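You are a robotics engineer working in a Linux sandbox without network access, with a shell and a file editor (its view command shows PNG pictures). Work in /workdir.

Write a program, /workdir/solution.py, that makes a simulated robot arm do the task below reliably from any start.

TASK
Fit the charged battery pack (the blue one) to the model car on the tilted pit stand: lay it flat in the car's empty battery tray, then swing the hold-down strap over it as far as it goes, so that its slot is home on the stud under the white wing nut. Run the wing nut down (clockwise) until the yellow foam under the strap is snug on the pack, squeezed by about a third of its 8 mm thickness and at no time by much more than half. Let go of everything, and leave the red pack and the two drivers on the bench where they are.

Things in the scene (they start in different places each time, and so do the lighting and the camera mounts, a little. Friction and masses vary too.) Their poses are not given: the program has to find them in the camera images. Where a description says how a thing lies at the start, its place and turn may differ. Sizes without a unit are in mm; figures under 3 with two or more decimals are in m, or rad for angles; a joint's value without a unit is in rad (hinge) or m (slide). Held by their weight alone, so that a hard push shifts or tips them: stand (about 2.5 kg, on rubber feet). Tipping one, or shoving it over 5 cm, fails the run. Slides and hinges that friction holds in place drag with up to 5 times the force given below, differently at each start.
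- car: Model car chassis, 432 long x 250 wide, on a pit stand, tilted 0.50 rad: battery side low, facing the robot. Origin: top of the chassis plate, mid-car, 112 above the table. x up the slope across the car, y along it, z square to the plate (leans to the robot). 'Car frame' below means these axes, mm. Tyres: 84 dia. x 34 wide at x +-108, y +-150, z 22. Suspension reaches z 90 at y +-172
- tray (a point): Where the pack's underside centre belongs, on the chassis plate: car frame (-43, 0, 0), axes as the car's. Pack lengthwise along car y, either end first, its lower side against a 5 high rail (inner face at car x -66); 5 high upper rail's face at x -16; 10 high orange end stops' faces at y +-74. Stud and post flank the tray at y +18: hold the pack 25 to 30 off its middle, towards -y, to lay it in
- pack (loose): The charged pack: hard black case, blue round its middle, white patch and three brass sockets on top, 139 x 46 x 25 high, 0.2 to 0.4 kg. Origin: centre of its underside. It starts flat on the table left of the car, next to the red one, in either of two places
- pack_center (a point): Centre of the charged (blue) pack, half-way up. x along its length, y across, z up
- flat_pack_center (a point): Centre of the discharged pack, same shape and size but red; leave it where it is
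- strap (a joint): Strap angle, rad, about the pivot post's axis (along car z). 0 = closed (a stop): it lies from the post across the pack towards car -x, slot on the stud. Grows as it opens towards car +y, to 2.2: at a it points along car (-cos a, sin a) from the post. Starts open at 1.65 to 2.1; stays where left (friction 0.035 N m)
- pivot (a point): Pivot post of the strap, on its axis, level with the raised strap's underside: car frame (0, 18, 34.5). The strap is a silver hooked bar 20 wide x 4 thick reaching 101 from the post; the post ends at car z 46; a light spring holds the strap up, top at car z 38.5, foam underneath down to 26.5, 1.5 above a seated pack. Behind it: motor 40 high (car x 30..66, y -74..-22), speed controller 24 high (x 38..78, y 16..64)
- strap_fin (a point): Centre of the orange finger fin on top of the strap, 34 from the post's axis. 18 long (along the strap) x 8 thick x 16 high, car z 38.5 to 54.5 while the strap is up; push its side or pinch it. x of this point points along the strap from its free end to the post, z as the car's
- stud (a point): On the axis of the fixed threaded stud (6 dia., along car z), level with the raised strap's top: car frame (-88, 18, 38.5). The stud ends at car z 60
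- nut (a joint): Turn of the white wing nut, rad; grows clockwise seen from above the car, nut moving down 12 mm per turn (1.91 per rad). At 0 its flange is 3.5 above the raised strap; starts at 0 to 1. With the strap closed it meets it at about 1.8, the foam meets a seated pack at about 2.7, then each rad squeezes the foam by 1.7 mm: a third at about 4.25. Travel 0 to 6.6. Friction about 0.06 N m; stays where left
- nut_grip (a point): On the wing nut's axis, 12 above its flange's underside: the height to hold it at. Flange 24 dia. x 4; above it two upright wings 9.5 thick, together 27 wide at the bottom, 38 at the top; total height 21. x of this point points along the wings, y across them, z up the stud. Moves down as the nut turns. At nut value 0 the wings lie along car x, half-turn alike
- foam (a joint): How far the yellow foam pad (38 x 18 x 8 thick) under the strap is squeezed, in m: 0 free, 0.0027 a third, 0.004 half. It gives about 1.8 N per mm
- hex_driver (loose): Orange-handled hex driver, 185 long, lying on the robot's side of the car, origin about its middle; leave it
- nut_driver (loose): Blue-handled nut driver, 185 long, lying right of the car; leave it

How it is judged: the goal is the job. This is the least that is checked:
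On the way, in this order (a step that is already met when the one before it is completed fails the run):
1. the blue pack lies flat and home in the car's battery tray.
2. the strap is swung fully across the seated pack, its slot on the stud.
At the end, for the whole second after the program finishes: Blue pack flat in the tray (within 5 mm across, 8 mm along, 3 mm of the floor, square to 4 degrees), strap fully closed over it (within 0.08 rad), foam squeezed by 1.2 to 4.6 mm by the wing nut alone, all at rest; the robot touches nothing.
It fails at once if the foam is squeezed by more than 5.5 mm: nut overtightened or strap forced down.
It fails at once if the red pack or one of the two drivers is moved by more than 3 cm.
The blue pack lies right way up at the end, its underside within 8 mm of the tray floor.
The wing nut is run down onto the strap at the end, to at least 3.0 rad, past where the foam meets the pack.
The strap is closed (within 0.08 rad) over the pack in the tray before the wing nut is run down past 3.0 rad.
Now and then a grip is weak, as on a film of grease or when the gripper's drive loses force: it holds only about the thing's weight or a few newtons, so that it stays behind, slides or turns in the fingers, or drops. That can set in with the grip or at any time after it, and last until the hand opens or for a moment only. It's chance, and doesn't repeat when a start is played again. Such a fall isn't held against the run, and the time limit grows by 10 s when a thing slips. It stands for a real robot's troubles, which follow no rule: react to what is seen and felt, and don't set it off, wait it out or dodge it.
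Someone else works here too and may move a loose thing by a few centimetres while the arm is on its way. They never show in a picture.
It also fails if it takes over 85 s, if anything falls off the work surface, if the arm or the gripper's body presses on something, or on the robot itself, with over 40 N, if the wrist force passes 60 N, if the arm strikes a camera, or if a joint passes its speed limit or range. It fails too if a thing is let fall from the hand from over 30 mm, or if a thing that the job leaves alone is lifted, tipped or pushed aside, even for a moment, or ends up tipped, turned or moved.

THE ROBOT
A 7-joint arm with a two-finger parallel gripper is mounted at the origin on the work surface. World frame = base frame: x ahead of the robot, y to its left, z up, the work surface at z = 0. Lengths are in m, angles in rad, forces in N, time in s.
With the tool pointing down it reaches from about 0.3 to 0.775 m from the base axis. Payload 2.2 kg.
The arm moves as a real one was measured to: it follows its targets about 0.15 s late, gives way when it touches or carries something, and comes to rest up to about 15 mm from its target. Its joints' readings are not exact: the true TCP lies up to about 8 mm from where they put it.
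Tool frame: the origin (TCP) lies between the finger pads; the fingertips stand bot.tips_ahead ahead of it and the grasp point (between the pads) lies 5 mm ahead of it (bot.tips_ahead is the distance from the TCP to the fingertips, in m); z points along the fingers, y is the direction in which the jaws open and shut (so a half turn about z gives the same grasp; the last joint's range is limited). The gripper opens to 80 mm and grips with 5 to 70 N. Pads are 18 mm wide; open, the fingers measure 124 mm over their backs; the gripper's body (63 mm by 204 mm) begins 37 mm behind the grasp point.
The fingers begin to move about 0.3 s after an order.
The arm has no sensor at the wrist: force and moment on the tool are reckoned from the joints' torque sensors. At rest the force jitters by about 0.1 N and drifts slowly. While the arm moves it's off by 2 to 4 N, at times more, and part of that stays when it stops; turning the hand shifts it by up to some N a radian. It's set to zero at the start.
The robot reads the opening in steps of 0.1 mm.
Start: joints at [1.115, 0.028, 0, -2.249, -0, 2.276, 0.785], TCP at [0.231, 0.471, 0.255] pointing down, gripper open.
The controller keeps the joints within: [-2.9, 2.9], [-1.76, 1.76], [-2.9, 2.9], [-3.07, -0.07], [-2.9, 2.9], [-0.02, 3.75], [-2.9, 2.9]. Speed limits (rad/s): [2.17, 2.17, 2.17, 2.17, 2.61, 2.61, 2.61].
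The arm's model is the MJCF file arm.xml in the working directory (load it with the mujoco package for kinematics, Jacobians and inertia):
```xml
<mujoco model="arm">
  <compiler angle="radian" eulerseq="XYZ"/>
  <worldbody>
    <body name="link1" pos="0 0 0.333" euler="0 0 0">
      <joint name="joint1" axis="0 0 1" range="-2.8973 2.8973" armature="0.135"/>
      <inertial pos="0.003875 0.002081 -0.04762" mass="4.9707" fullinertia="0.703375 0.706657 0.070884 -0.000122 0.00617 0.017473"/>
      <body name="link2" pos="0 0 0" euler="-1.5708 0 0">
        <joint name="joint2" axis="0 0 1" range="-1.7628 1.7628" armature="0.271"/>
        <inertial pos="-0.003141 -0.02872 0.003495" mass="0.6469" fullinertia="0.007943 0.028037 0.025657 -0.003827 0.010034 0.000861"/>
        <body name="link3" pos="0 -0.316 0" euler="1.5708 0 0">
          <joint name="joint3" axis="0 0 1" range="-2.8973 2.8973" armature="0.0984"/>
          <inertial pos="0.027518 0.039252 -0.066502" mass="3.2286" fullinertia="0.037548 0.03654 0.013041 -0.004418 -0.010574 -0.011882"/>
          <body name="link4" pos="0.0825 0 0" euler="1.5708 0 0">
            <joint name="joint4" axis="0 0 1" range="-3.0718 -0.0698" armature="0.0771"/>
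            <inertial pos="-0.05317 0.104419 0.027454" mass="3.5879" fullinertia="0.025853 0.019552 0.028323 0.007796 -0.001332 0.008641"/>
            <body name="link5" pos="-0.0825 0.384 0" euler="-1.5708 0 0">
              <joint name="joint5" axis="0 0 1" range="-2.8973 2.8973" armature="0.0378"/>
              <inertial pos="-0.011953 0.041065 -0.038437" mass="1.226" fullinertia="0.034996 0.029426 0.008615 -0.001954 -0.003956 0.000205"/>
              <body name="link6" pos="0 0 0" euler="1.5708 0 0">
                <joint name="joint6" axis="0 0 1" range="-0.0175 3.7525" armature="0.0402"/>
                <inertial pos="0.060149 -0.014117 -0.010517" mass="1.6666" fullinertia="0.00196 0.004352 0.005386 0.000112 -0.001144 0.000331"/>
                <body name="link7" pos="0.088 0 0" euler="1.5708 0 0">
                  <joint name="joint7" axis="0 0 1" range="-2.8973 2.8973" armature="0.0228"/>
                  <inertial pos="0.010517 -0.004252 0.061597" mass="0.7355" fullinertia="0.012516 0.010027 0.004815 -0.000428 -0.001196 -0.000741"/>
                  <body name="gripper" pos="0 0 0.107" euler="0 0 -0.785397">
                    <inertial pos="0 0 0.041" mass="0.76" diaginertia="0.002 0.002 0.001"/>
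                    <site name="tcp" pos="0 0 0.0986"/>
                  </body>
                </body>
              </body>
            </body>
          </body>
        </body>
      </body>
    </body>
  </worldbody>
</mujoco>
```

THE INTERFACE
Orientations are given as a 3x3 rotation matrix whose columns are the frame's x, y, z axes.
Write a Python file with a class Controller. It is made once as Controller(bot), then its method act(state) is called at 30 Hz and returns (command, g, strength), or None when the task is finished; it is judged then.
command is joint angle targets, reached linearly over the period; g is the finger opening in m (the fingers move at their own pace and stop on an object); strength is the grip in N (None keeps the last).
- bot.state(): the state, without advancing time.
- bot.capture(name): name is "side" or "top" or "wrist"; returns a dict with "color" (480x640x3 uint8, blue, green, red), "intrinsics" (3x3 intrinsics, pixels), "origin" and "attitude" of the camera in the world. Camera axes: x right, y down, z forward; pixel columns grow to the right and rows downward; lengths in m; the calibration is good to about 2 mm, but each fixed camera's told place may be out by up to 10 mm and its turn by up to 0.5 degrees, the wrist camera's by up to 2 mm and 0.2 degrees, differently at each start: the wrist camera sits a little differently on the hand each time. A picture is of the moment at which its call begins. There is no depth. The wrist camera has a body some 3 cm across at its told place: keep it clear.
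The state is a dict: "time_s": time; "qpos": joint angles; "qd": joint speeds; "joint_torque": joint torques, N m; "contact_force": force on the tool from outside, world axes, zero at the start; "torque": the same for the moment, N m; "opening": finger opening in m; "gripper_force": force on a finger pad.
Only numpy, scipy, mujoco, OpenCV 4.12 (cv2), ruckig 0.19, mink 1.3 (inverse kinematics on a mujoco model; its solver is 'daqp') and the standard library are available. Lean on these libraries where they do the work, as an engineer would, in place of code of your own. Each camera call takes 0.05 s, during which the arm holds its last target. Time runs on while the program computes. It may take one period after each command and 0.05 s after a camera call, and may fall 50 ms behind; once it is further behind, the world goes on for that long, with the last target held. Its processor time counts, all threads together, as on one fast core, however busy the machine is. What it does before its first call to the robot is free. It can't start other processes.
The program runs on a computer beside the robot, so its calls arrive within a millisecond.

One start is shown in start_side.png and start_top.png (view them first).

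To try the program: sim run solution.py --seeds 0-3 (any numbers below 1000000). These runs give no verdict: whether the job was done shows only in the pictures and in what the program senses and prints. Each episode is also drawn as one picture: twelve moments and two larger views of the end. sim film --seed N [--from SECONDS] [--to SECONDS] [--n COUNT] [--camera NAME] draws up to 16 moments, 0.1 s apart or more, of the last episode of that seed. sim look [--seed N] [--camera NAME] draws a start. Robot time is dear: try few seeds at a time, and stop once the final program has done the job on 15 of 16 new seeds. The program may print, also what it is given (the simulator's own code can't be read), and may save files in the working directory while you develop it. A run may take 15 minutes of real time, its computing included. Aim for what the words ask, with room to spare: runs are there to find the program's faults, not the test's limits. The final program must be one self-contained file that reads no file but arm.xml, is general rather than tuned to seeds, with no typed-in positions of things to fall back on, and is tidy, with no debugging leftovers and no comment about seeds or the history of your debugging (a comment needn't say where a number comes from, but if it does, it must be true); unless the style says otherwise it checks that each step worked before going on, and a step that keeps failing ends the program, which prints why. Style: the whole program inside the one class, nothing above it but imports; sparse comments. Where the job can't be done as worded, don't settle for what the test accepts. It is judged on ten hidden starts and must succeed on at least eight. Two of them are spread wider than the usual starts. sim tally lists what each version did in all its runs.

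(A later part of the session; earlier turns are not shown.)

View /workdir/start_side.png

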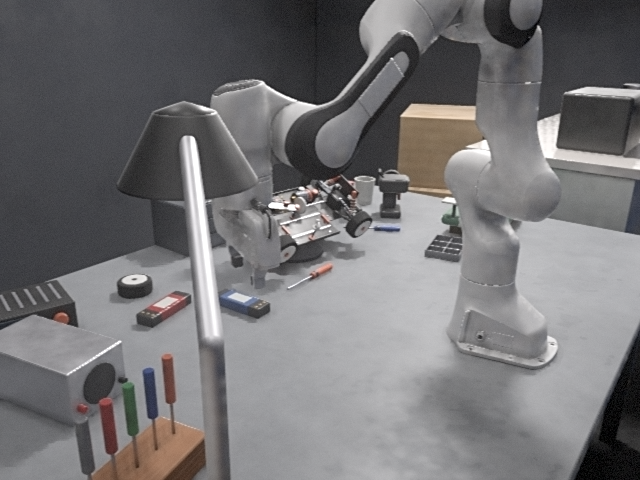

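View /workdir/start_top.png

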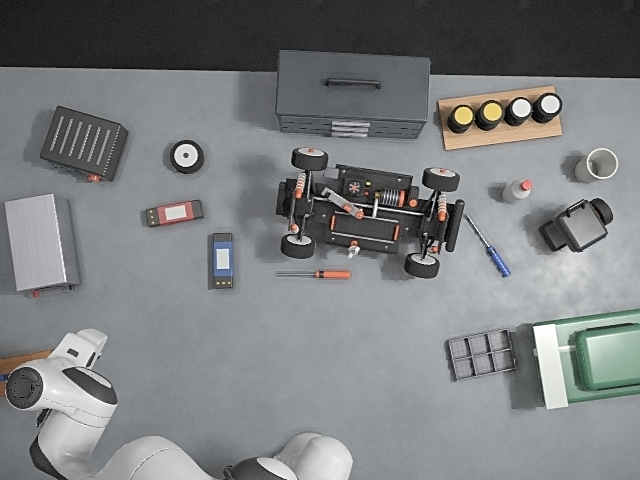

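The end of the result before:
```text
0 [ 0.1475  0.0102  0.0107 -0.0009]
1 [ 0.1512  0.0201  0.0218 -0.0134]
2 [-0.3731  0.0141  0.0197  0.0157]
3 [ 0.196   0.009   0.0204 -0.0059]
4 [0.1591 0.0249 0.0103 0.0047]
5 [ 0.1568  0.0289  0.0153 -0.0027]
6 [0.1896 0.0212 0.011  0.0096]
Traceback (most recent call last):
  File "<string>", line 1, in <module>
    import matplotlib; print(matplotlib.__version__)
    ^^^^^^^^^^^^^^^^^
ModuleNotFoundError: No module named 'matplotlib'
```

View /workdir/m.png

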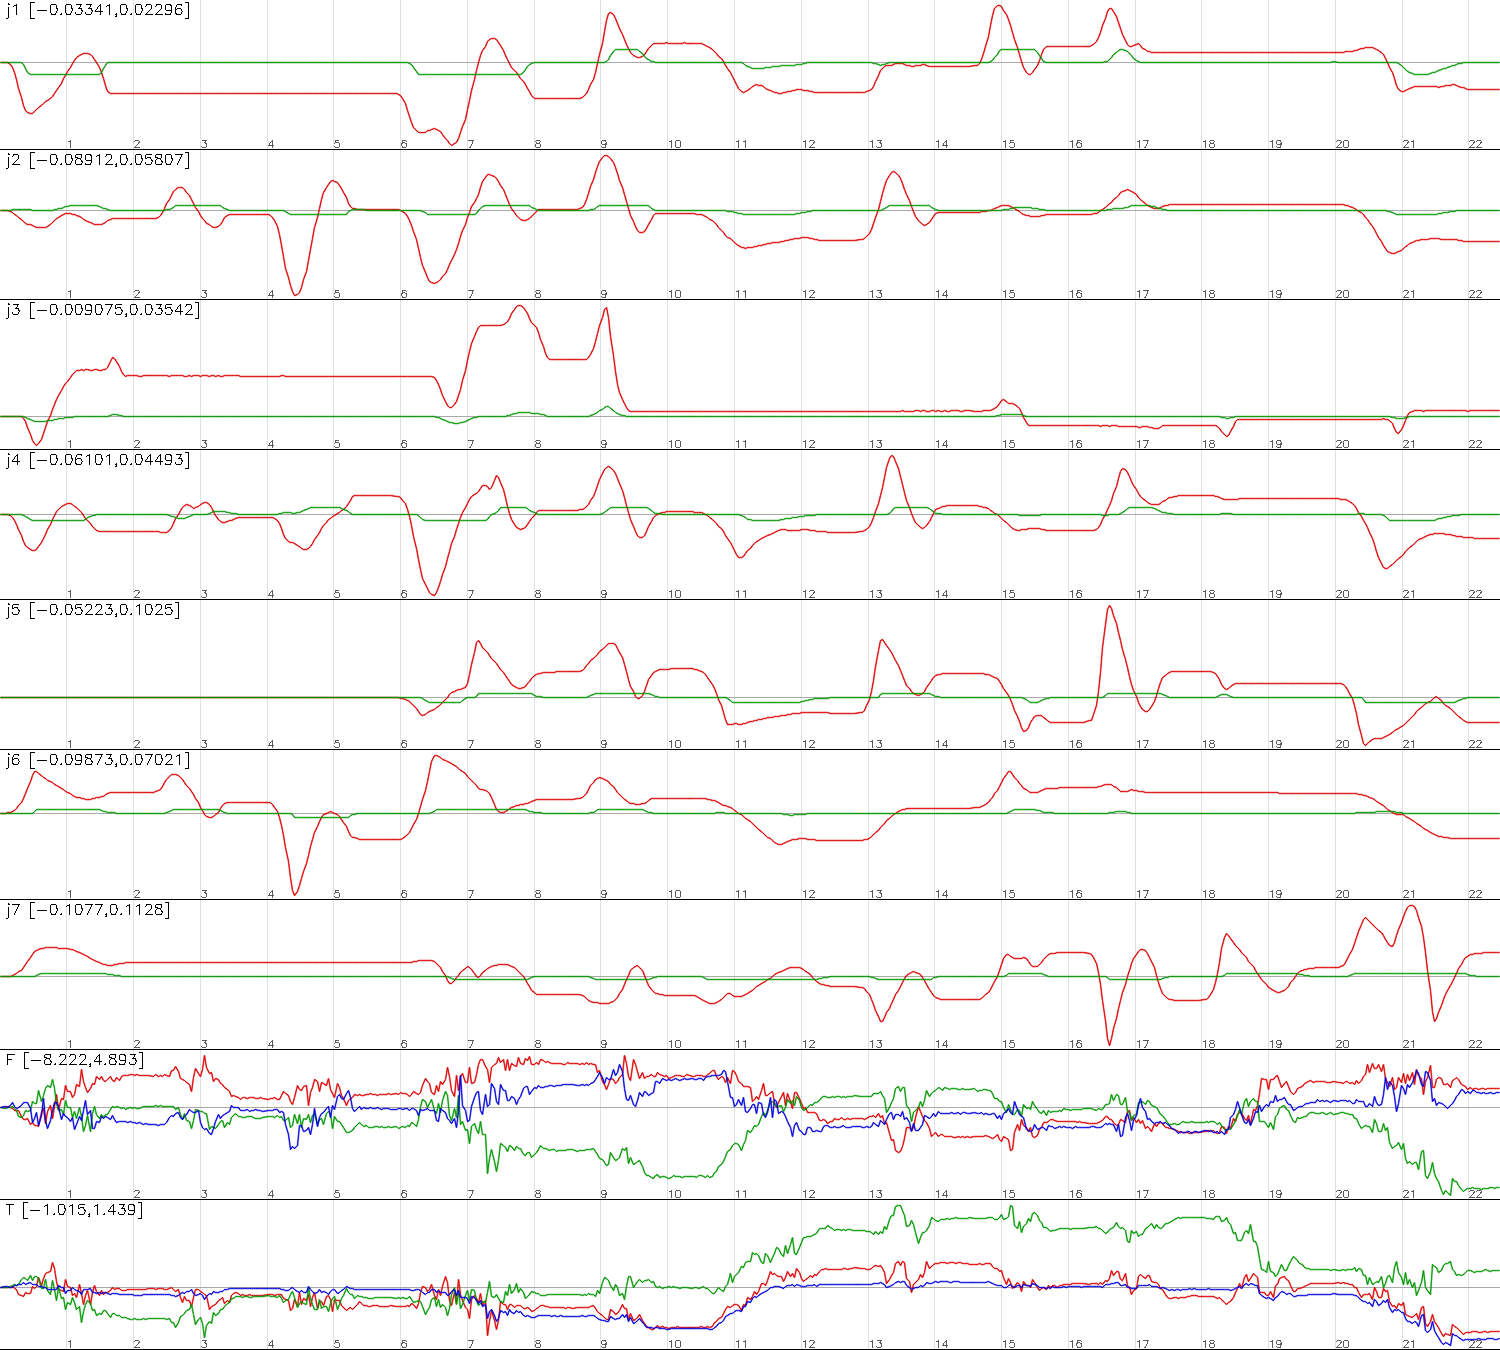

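```bash
cd /workdir; cat > armsim.py <<'E'
import numpy as np,mujoco,pickle
class Arm:
    def __init__(s,q0,x):
        s.m=m=mujoco.MjModel.from_xml_path('arm.xml');m.opt.gravity[:]=0;m.opt.timestep=1/480;m.dof_frictionloss[:]=np.abs(x[:7]);m.opt.noslip_iterations=3
        s.d=mujoco.MjData(m);s.d.qpos[:]=q0;s.c=q0.copy();mujoco.mj_forward(m,s.d)
        s.Kq=np.diag([40,30,50,25,35,25,10.])*x[7];s.Dq=np.diag([4,6,5,5,3,2,1.])*x[8];s.Kx=np.array([750*x[9]]*3+[15*x[10]]*3);s.Dx=np.array([37*x[11]]*3+[2*x[12]]*3);s.J=np.zeros((6,7));s.F=np.zeros(6)
    def step(s,c,n=16):
        J=s.J;mujoco.mj_jacSite(s.m,s.d,J[:3],J[3:],0);K=s.Kq+J.T*s.Kx@J;D=s.Dq+J.T*s.Dx@J;s.K=K
        for i in range(n):
            s.d.qfrc_applied[:]=K@(s.c+(c-s.c)*min(1,(i+1)/16)-s.d.qpos)-D@s.d.qvel+J.T@s.F;mujoco.mj_step(s.m,s.d)
        s.c=c.copy();return s.d.qpos.copy()
if __name__=='__main__':
    from scipy.optimize import least_squares
    np.set_printoptions(precision=4,suppress=True)
    C,L,_=pickle.load(open('d/probe.pkl','rb'))
    t=np.array([l[0]['time_s'] for l in L]);q=np.array([l[0]['qpos'] for l in L]);c=np.array([l[1] for l in L])
    def r(x):
        a=Arm(q[0],x);return (np.array([a.step(c[i]+x[13:]-1,round((t[i+1]-t[i])*480)) for i in range(len(t)-1)])-q[1:]).ravel()
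    x=np.r_[1,1,1,1,.8,.5,.4,np.ones(13)];print(r(x).reshape(-1,7).std(0))
    o=least_squares(r,x,diff_step=[.03]*13+[.002]*7,max_nfev=15);print(o.x,o.fun.reshape(-1,7).std(0));np.save('d/arm.npy',o.x)
E
time python armsim.py
```

```text
[0.0178 0.0149 0.0037 0.0085 0.0265 0.0213 0.0547]
[0.2543 0.5675 0.2345 0.2335 0.2433 0.3122 0.1823 0.2841 0.508  0.7374
 0.6195 2.0999 0.9621 1.0012 1.0104 1.0001 1.0025 0.9999 1.0029 0.9969] [0.0036 0.0065 0.0021 0.0076 0.0063 0.0063 0.0133]

real	0m26.062s
user	0m28.900s
sys	0m0.100s
```

```bash
cd /workdir; cat > armsim.py <<'E'
import numpy as np,mujoco,pickle
class Arm:
    def __init__(s,q0,x):
        s.m=m=mujoco.MjModel.from_xml_path('arm.xml');m.opt.gravity[:]=0;m.opt.timestep=1/480;m.dof_frictionloss[:]=np.abs(x[:7]);m.opt.noslip_iterations=3
        s.d=mujoco.MjData(m);s.d.qpos[:]=q0;s.c=q0.copy();mujoco.mj_forward(m,s.d)
        s.Kq=np.diag([40,30,50,25,35,25,10.])*x[7];s.Dq=np.diag([4,6,5,5,3,2,1.])*x[8];s.Kx=np.array([400*x[9]]*3+[15*x[10]]*3);s.Dx=np.array([37*x[11]]*3+[2*x[12]]*3);s.J=np.zeros((6,7));s.F=np.zeros(6)
        s.dl=abs(x[13])*480;s.h=[q0.copy()]*100;s.F[2]=-x[14]
    def step(s,c,n=16):
        J=s.J;mujoco.mj_jacSite(s.m,s.d,J[:3],J[3:],0);K=s.Kq+J.T*s.Kx@J;D=s.Dq+J.T*s.Dx@J;s.K=K;k=int(s.dl);f=s.dl-k
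        for i in range(n):
            s.h.append(s.c+(c-s.c)*min(1,(i+1)/16))
            s.d.qfrc_applied[:]=K@(s.h[-1-k]*(1-f)+s.h[-2-k]*f-s.d.qpos)-D@s.d.qvel+J.T@s.F;mujoco.mj_step(s.m,s.d)
        s.c=c.copy();return s.d.qpos.copy()
if __name__=='__main__':
    from scipy.optimize import least_squares
    np.set_printoptions(precision=4,suppress=True)
    C,L,_=pickle.load(open('d/probe.pkl','rb'))
    t=np.array([l[0]['time_s'] for l in L]);q=np.array([l[0]['qpos'] for l in L]);c=np.array([l[1] for l in L])
    def r(x):
        a=Arm(q[0],x);return (np.array([a.step(c[i],round((t[i+1]-t[i])*480)) for i in range(len(t)-1)])-q[1:]).ravel()
    x=np.r_[.6,.8,.6,.6,.6,.6,.4,np.ones(6),.05,2];print(r(x).reshape(-1,7).std(0))
    o=least_squares(r,x,diff_step=.03,x_scale=x,max_nfev=25);print(o.x,o.fun.reshape(-1,7).std(0));np.save('d/arm.npy',o.x)
E
time python armsim.py
```

```text
[0.0072 0.0044 0.0084 0.0029 0.0127 0.0102 0.0251]
[0.9104 1.223  0.7384 0.7761 0.8855 0.9869 0.5507 1.0817 1.1405 2.0123
 1.4803 1.0437 1.5381 0.076  5.851 ] [0.0016 0.0024 0.0019 0.0031 0.0025 0.0036 0.0094]

real	0m31.735s
user	0m35.322s
sys	0m0.069s
```

```bash
cd /workdir; cat > tune.py <<'E'
from armsim import *
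np.set_printoptions(precision=2,suppress=True)
x=np.load('d/arm.npy');m=mujoco.MjModel.from_xml_path('arm.xml');d=mujoco.MjData(m)
def jac(q):
    d.qpos[:]=q;mujoco.mj_forward(m,d);J=np.zeros((6,7));mujoco.mj_jacSite(m,d,J[:3],J[3:],0);return J
rng=np.random.default_rng(0);q=np.array([-.2,.15,0,-2.5,.3,3.1,-1.]);Q=[q]*30;ends=[];dirs=[np.zeros(3)]*30
for k in range(12):
    dx=np.r_[rng.normal(size=3)*rng.choice([.003,.03]),0,0,0]
    u=np.linspace(0,1,31);u=np.diff(u**3*(10-15*u+6*u*u))
    for w in u: q=q+np.linalg.pinv(jac(q))@dx*w;Q.append(q)
    Q+=[q]*24;ends.append(len(Q)-1);dirs+=[dx[:3]/np.linalg.norm(dx)]*54
Q=np.array(Q);ends=np.array(ends);dirs=np.array(dirs)
for ki,kp,ff,fe in [(0,0,0,0),(2,0,0,0),(3,0,0,0),(4,.5,0,0),(6,.5,0,0),(6,1,0,0),(3,0,.7,0),(4,.5,.7,0),(3,.3,.7,.3),(3,.3,.7,.6),(3,.3,0,.6),(2,0,.8,.8)]:
    a=Arm(Q[0],x);I=np.zeros(7);q=Q[0];E=[]
    for i in range(len(Q)):
        J=jac(q);e=Q[max(0,i-6)]-q;I+=ki*e/30;K=np.diag([40,30,50,25,35,25,10.])+J.T*np.array([750]*3+[15]*3)@J
        v=(Q[i]-Q[max(i-1,0)])*30;E.append(J@e*1e3)
        q=a.step(Q[i]+I+kp*e+np.linalg.solve(K,x[:7]*.85*np.clip(ff*np.tanh(v/.005)+fe*np.tanh(e/.002),-1,1)))
    E=np.array(E);n=np.linalg.norm;lat=n(E[:,:3]-dirs*(E[:,:3]*dirs).sum(1)[:,None],axis=1)[30:]
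    print(ki,kp,ff,fe,'lat',np.r_[lat.mean(),lat.max()],'end.4',n(E[ends-12,:3],axis=1).mean().round(2),'end.8',n(E[ends,:3],axis=1).mean().round(2),'rot',n(E[ends,3:],axis=1).mean().round(1))
E
python tune.py
```

```text
0 0 0 0 lat [3.95 6.96] end.4 5.48 end.8 5.48 rot 15.0
2 0 0 0 lat [1.11 3.35] end.4 2.01 end.8 1.18 rot 2.7
3 0 0 0 lat [1.13 4.56] end.4 1.46 end.8 0.98 rot 3.7
4 0.5 0 0 lat [0.98 4.81] end.4 1.25 end.8 0.76 rot 2.7
6 0.5 0 0 lat [1.22 6.23] end.4 1.45 end.8 0.99 rot 3.5
6 1 0 0 lat [ 338.56 2864.43] end.4 357.18 end.8 531.54 rot 898.8
3 0 0.7 0 lat [1.15 5.09] end.4 1.51 end.8 0.75 rot 3.7
4 0.5 0.7 0 lat [0.81 4.17] end.4 1.11 end.8 0.68 rot 2.8
3 0.3 0.7 0.3 lat [0.55 2.51] end.4 0.94 end.8 0.52 rot 2.1
3 0.3 0.7 0.6 lat [0.62 3.85] end.4 1.01 end.8 0.58 rot 1.6
3 0.3 0 0.6 lat [0.72 3.2 ] end.4 0.81 end.8 0.65 rot 2.2
2 0 0.8 0.8 lat [0.62 2.52] end.4 0.89 end.8 0.65 rot 1.6
```

```bash
cd /workdir; cat > ba.py <<'E'
import pickle,cv2,numpy as np
from scipy.optimize import least_squares
from scipy.spatial.transform import Rotation as Rot
np.set_printoptions(precision=2,suppress=True,linewidth=150)
C,_,(o,R)=pickle.load(open('d/probe.pkl','rb'))
def blobs(im):
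    b,g,r=cv2.split(cv2.GaussianBlur(im,(0,0),.8).astype(np.float32))
    m=((r-g>.17*r+8)&(g-b<.9*(r-g))&(g-b>.08*(r-g))).astype(np.uint8)
    n,l,s,c=cv2.connectedComponentsWithStats(m);k=s[:,4]>25;k[0]=0;return c[k],s[k,4],m
def proj(c,P):
    X=(P-c['origin'])@c['attitude']@c['intrinsics'].T;return X[:,:2]/X[:,2:]
V=C[3:];ims=[]
# hand-picked: stop+, stop-, collar, cap, hub, disc, fin
px=[[(232,196),(445,194),None,(309,143),(268,39),(512,56),(254,118)],[(193,238),(488,234),(308,313),None,(236,15),(608,38),(208,135)],
[(313,105),(324,338),(241,208),None,(502,169),None,(437,165)],[(333,40),(339,349),None,None,(585,128),None,(508,112)],
[(331,188),(332,450),(237,301),None,(565,280),None,(488,287)],[(445,173),None,(330,300),(573,346),None,None,None],
[(302,120),(579,321),(351,287),None,None,None,None],[(266,327),(467,96),(401,298),None,(122,169),None,(178,259)]]
obs=[]
for i,c in enumerate(V):
    b,a,m=blobs(c['color']);im=c['color'].copy();im[m>0]=(0,255,0);ims.append(im)
    for j,p in enumerate(px[i]):
        if p: k=np.linalg.norm(b-p,axis=1).argmin();obs.append((i,j,b[k]))
cv2.imwrite('m.png',np.vstack([np.hstack(ims[k:k+2]) for k in (0,2,4)]))
L0=np.array([[-43,76.5,5],[-43,-76.5,5],[-88,18,2],[0,18,42],[58,40,30],[50,-95,30],[17,47,46.5]])
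def res(x):
    L=x[:21].reshape(7,3);T=x[30:].reshape(-1,3);Q=R@Rot.from_rotvec(x[24:27]/1e3).as_matrix()
    r=[proj(V[i],(o+(Q@(L[j]+x[21:24]+T[i])-V[i]['R']@x[27:30])/1e3)[None])[0]-p for i,j,p in obs]
    return np.r_[np.ravel(r),T.ravel()/2,x[27:30]/3,(L[2,:2]-L0[2,:2])*3,(L[3,:2]-L0[3,:2])*1,(L[:2,2]-5)*5,(L[0,0]-L[1,0])*5,(L[0,1]+L[1,1])*5,x[24:26]/8,L[6,2]-46.5]
s=least_squares(res,np.r_[L0.ravel(),np.zeros(9+24)]);print(s.x.reshape(-1,3));print(s.fun[:2*len(obs)])
for c in C[:3]:
    im=c['color'].astype(int);m=(im[...,0]-im[...,2]>25).astype(np.uint8);cs,h=cv2.findContours(m,cv2.RETR_CCOMP,cv2.CHAIN_APPROX_NONE)
    for k in cs:
        if cv2.contourArea(k)>500:
            r=np.c_[k[:,0],np.ones(len(k))]@np.linalg.inv(c['intrinsics']).T@c['attitude'].T;P=c['origin']+r*((.025-c['origin'][2])/r[:,2:]);print(cv2.minAreaRect((P[:,:2]*1e3).astype(np.float32)))
z=[]
for c in V:
    u,v=proj(c,(o+R@(s.x[21:24]+[-88,18,50])/1e3)[None])[0];z.append(cv2.resize(cv2.getRectSubPix(c['color'],(130,130),(u,v)),None,fx=3,fy=3,interpolation=cv2.INTER_CUBIC))
cv2.imwrite('m2.png',np.vstack([np.hstack(z[:4]),np.hstack(z[4:])]))
E
python ba.py
```

View /workdir/m.png

View /workdir/m2.png

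```text
[[-41.21  75.42   4.98]
 [-41.18 -75.44   5.01]
 [-87.99  18.2    2.86]
 [ -0.11  16.97  36.63]
 [ 56.43  39.88  24.49]
 [ 44.91 -96.78  31.22]
 [ 15.28  47.2   46.91]
 [ -1.2   -5.98   5.64]
 [ -0.13  -1.71  11.88]
 [ -0.85  -1.35  -0.01]
 [ -0.45   0.04   0.59]
 [  0.06   0.14   0.32]
 [  0.26   0.43  -0.14]
 [ -0.31  -0.15   0.26]
 [  0.43   0.76   0.03]
 [ -0.39  -0.15   0.42]
 [  0.19  -0.9   -0.72]
 [  0.21  -0.18  -0.76]]
[ 0.25 -0.13  0.23  0.05 -0.34  0.15  0.12  0.59 -0.03 -0.19 -0.13 -0.55  0.54  0.08 -0.23  0.9  -0.73  0.55 -0.74  0.23  0.02  0.12  0.95 -1.39
  0.93 -0.02  0.74 -0.84 -1.12  1.99  0.44 -0.26 -0.86 -0.66  0.32 -0.03  0.19 -0.33  1.52 -0.51 -1.64  0.63  0.33 -0.04 -0.32 -0.22 -0.04 -0.52
  0.31  0.03 -0.34  0.58  0.16  0.44 -0.3  -0.32  0.13 -0.17 -1.17  0.26  0.02  0.54  1.26 -0.85 -0.06  0.46 -0.02 -0.51  0.02 -0.38  2.52 -0.92
 -2.3   1.3 ]
((367.87896728515625, 307.66650390625), (85.53018951416016, 45.802162170410156), 35.34916687011719)
((367.85784912109375, 307.43829345703125), (52.34235382080078, 32.1561279296875), 35.221473693847656)
((367.2301330566406, 308.28564453125), (86.142822265625, 45.42372512817383), 35.41080093383789)
((366.6899108886719, 308.16015625), (52.04798126220703, 32.78237533569336), 35.0421142578125)
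((369.5011291503906, 306.27813720703125), (85.50060272216797, 46.151634216308594), 35.21769332885742)
((369.4728698730469, 306.24542236328125), (53.3341064453125, 33.199974060058594), 35.1956672668457)
```

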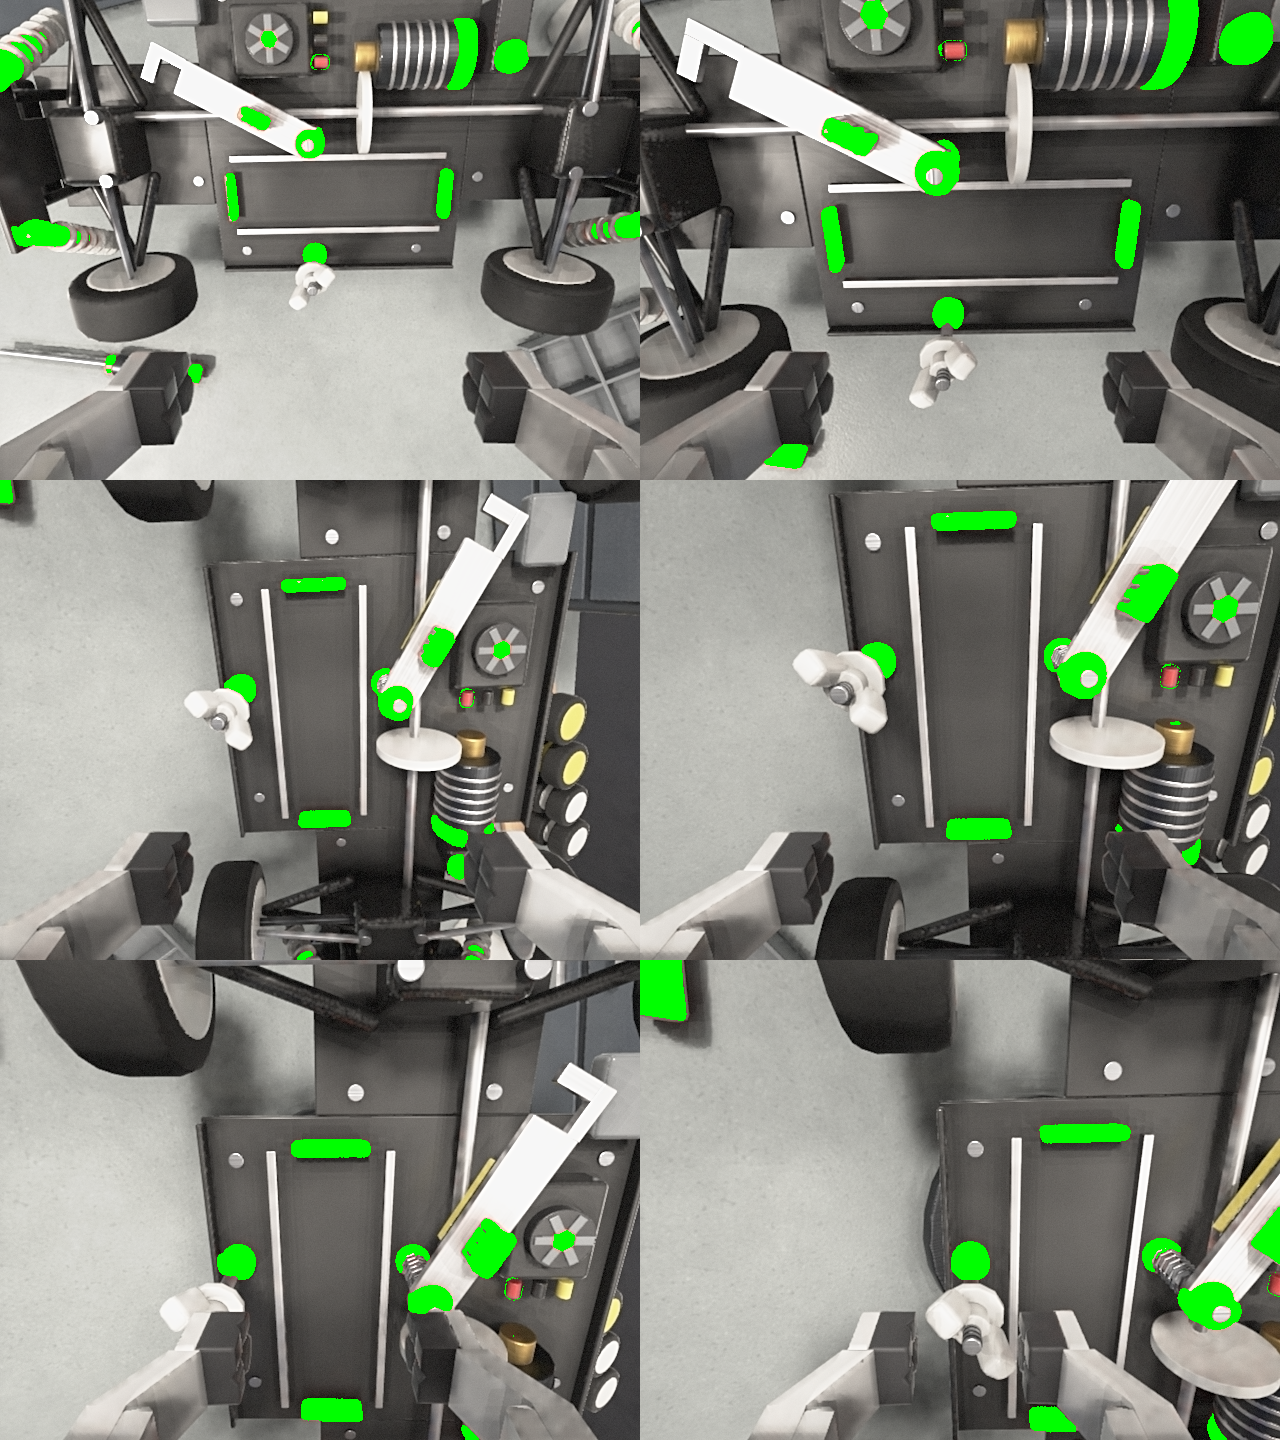

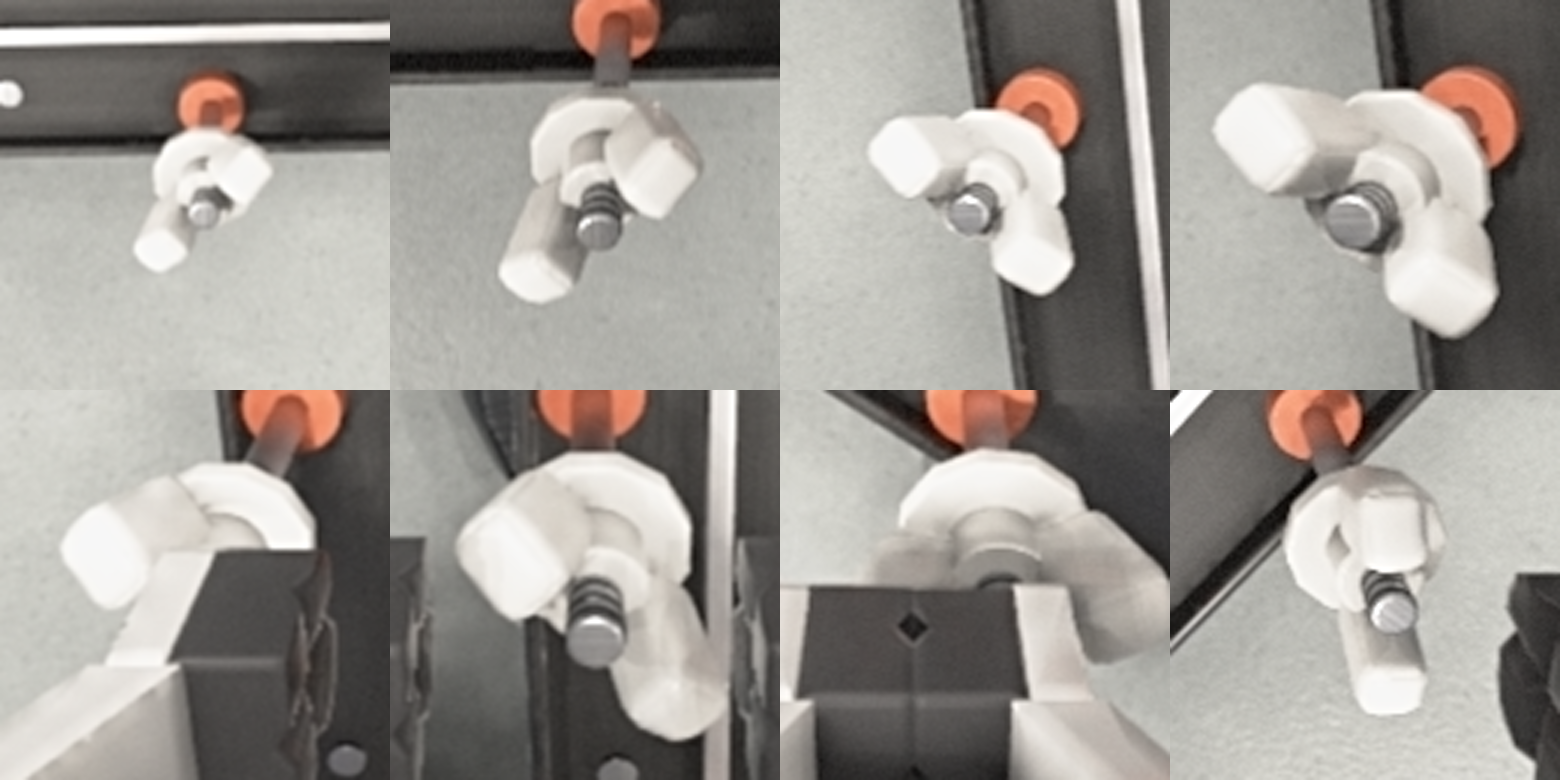

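```bash
cd /workdir; cat > ba2.py <<'E'
exec(open('ba.py').read().split('obs=[]')[0])
def blobs(im):
    b,g,r=cv2.split(cv2.GaussianBlur(im,(0,0),.8).astype(np.float32));d=r-g
    m=((d>.15*r+8)&(g-b<.9*d)&(g-b>.08*d)&(d>.5*cv2.dilate(d,np.ones((7,7))))).astype(np.uint8)
    out=[]
    for k in cv2.findContours(m,cv2.RETR_EXTERNAL,cv2.CHAIN_APPROX_NONE)[0]:
        M=cv2.moments(cv2.convexHull(k))
        if M['m00']>20: out.append([M['m10']/M['m00'],M['m01']/M['m00']])
    return np.array(out)
def white(im):
    m=(cv2.GaussianBlur(im,(0,0),.8).min(2)>150).astype(np.uint8);return cv2.connectedComponentsWithStats(m)[3]
sc=[[(247,250),(415,248),(198,181)],[(217,307),(445,304),(147,217)],[(236,119),(259,317),(332,56)],[(233,62),(258,320),None],[(236,200),None,(355,132)],[(335,188),None,(473,110)],[(258,216),None,(266,58)],[(336,355),None,(228,340)]]
obs=[]
for i,c in enumerate(V):
    for j,p in enumerate(px[i]+sc[i]):
        b=blobs(c['color']) if j<7 else white(c['color'])
        if p and j!=3:
            k=np.linalg.norm(b-p,axis=1).argmin()
            if np.linalg.norm(b[k]-p)<6: obs.append((i,j,b[k]))
L0=np.array([[-41,76.5,5],[-41,-76.5,5],[-88,18,2],[0,18,42],[58,40,30],[50,-95,30],[17,47,46.5],[-82,70,1],[-82,-55,1],[-30,100,1]])
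def pr(c,P,k):
    X=(P-c['origin'])@c['attitude'];u=X[:,:2]/X[:,2:];K=c['intrinsics'];return u*(1+k[1]/100+k[0]/100*(u*u).sum(1)[:,None])*K[0,0]+K[:2,2]
def W(x,i,P): return pr(V[i],o+((P+x[30:33]+x[42:].reshape(-1,3)[i])@(R@Rot.from_rotvec(x[33:36]/1e3).as_matrix()).T-V[i]['R']@x[36:39])/1e3,x[39:])
def res(x):
    L=x[:30].reshape(-1,3)
    r=[W(x,i,L[j][None])[0]-p for i,j,p in obs]
    return np.r_[np.ravel(r)*2,x[42:],x[36:39]/2,x[39:42]/[20,1,1],(L[2,:2]-L0[2,:2])*3,(L[3]-L0[3]),(L[:2,2]-5)*5,(L[:2,0]+41)*3,(L[0,1]+L[1,1])*5,x[33:35]/8,L[6,2]-46.5]
s=least_squares(res,np.r_[L0.ravel(),np.zeros(12+24)]);print(s.x.reshape(-1,3));print(s.fun[:2*len(obs)]/2)
import itertools
ims=[]
for i in (1,3):
    im=cv2.resize(V[i]['color'],None,fx=2,fy=2,interpolation=cv2.INTER_CUBIC)
    for B in [((-69,-66),(-72,72),(5,)),((-16,-13),(-72,72),(5,)),((-57,-25),(74,78),(0,10)),((-57,-25),(-74,-78),(0,10)),((-91,-85),(15,21),(60,)),((-3,3),(15,21),(46,))]:
        u=W(s.x,i,np.array(list(itertools.product(*B))));cv2.polylines(im,[cv2.convexHull(((u*2+.5)*16).astype(np.int32))],True,(0,255,0),1,cv2.LINE_AA,4)
    ims.append(im[:850])
cv2.imwrite('m.png',np.vstack(ims))
E
python ba2.py
```

View /workdir/m.png

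```text
[[-41.15  76.13   4.99]
 [-40.96 -76.17   5.  ]
 [-87.89  18.26   3.28]
 [  0.    18.    42.  ]
 [ 57.34  40.05  24.52]
 [ 45.69 -95.63  36.71]
 [ 15.39  47.74  46.68]
 [-84.9   69.77   1.39]
 [-84.28 -57.96   0.88]
 [-30.64  99.58   1.35]
 [ -1.15  -5.89   4.85]
 [  0.04  -0.77  12.2 ]
 [ -0.5   -1.3    0.03]
 [ -1.9    0.19  -0.  ]
 [ -0.55   0.13   0.39]
 [  0.1    0.18  -0.42]
 [ -0.09   0.4   -0.08]
 [ -0.23   0.01   0.15]
 [  0.5    0.43  -0.02]
 [ -0.23  -0.36   0.36]
 [  0.34  -0.66   0.25]
 [  0.16  -0.14  -0.62]]
[ 0.73 -0.17  0.51 -0.31 -0.28  0.19 -0.05 -0.27 -0.51 -0.29  0.18  0.47 -0.65 -0.27  0.29  0.64  0.11  0.01 -0.27  0.59 -0.98 -0.38 -0.56  0.31
  0.03  0.17  0.52 -0.94 -0.12  0.02  0.97  0.47  0.29 -0.01  0.69 -0.29  0.71 -0.01 -1.18  1.6   0.39 -0.02 -0.67 -0.65  0.06  0.13  0.5  -0.75
 -0.24  0.15  0.45  0.02  0.47  0.03  0.65 -0.21 -1.12  0.87  0.11 -0.98 -0.26  0.04  0.56 -0.23  0.1  -0.39  0.28 -0.21  0.3   0.04 -0.34  0.47
 -0.44  0.41 -0.39 -0.25 -0.23 -0.06 -0.15 -0.2   0.15  0.2   0.23  0.   -0.44  0.77 -0.35  0.61  0.4  -0.27  0.12 -0.47  0.21 -0.63 -0.06  0.54
 -0.07  0.05  0.12 -0.14  1.47 -0.72 -1.74  0.78  0.57 -0.58]
```

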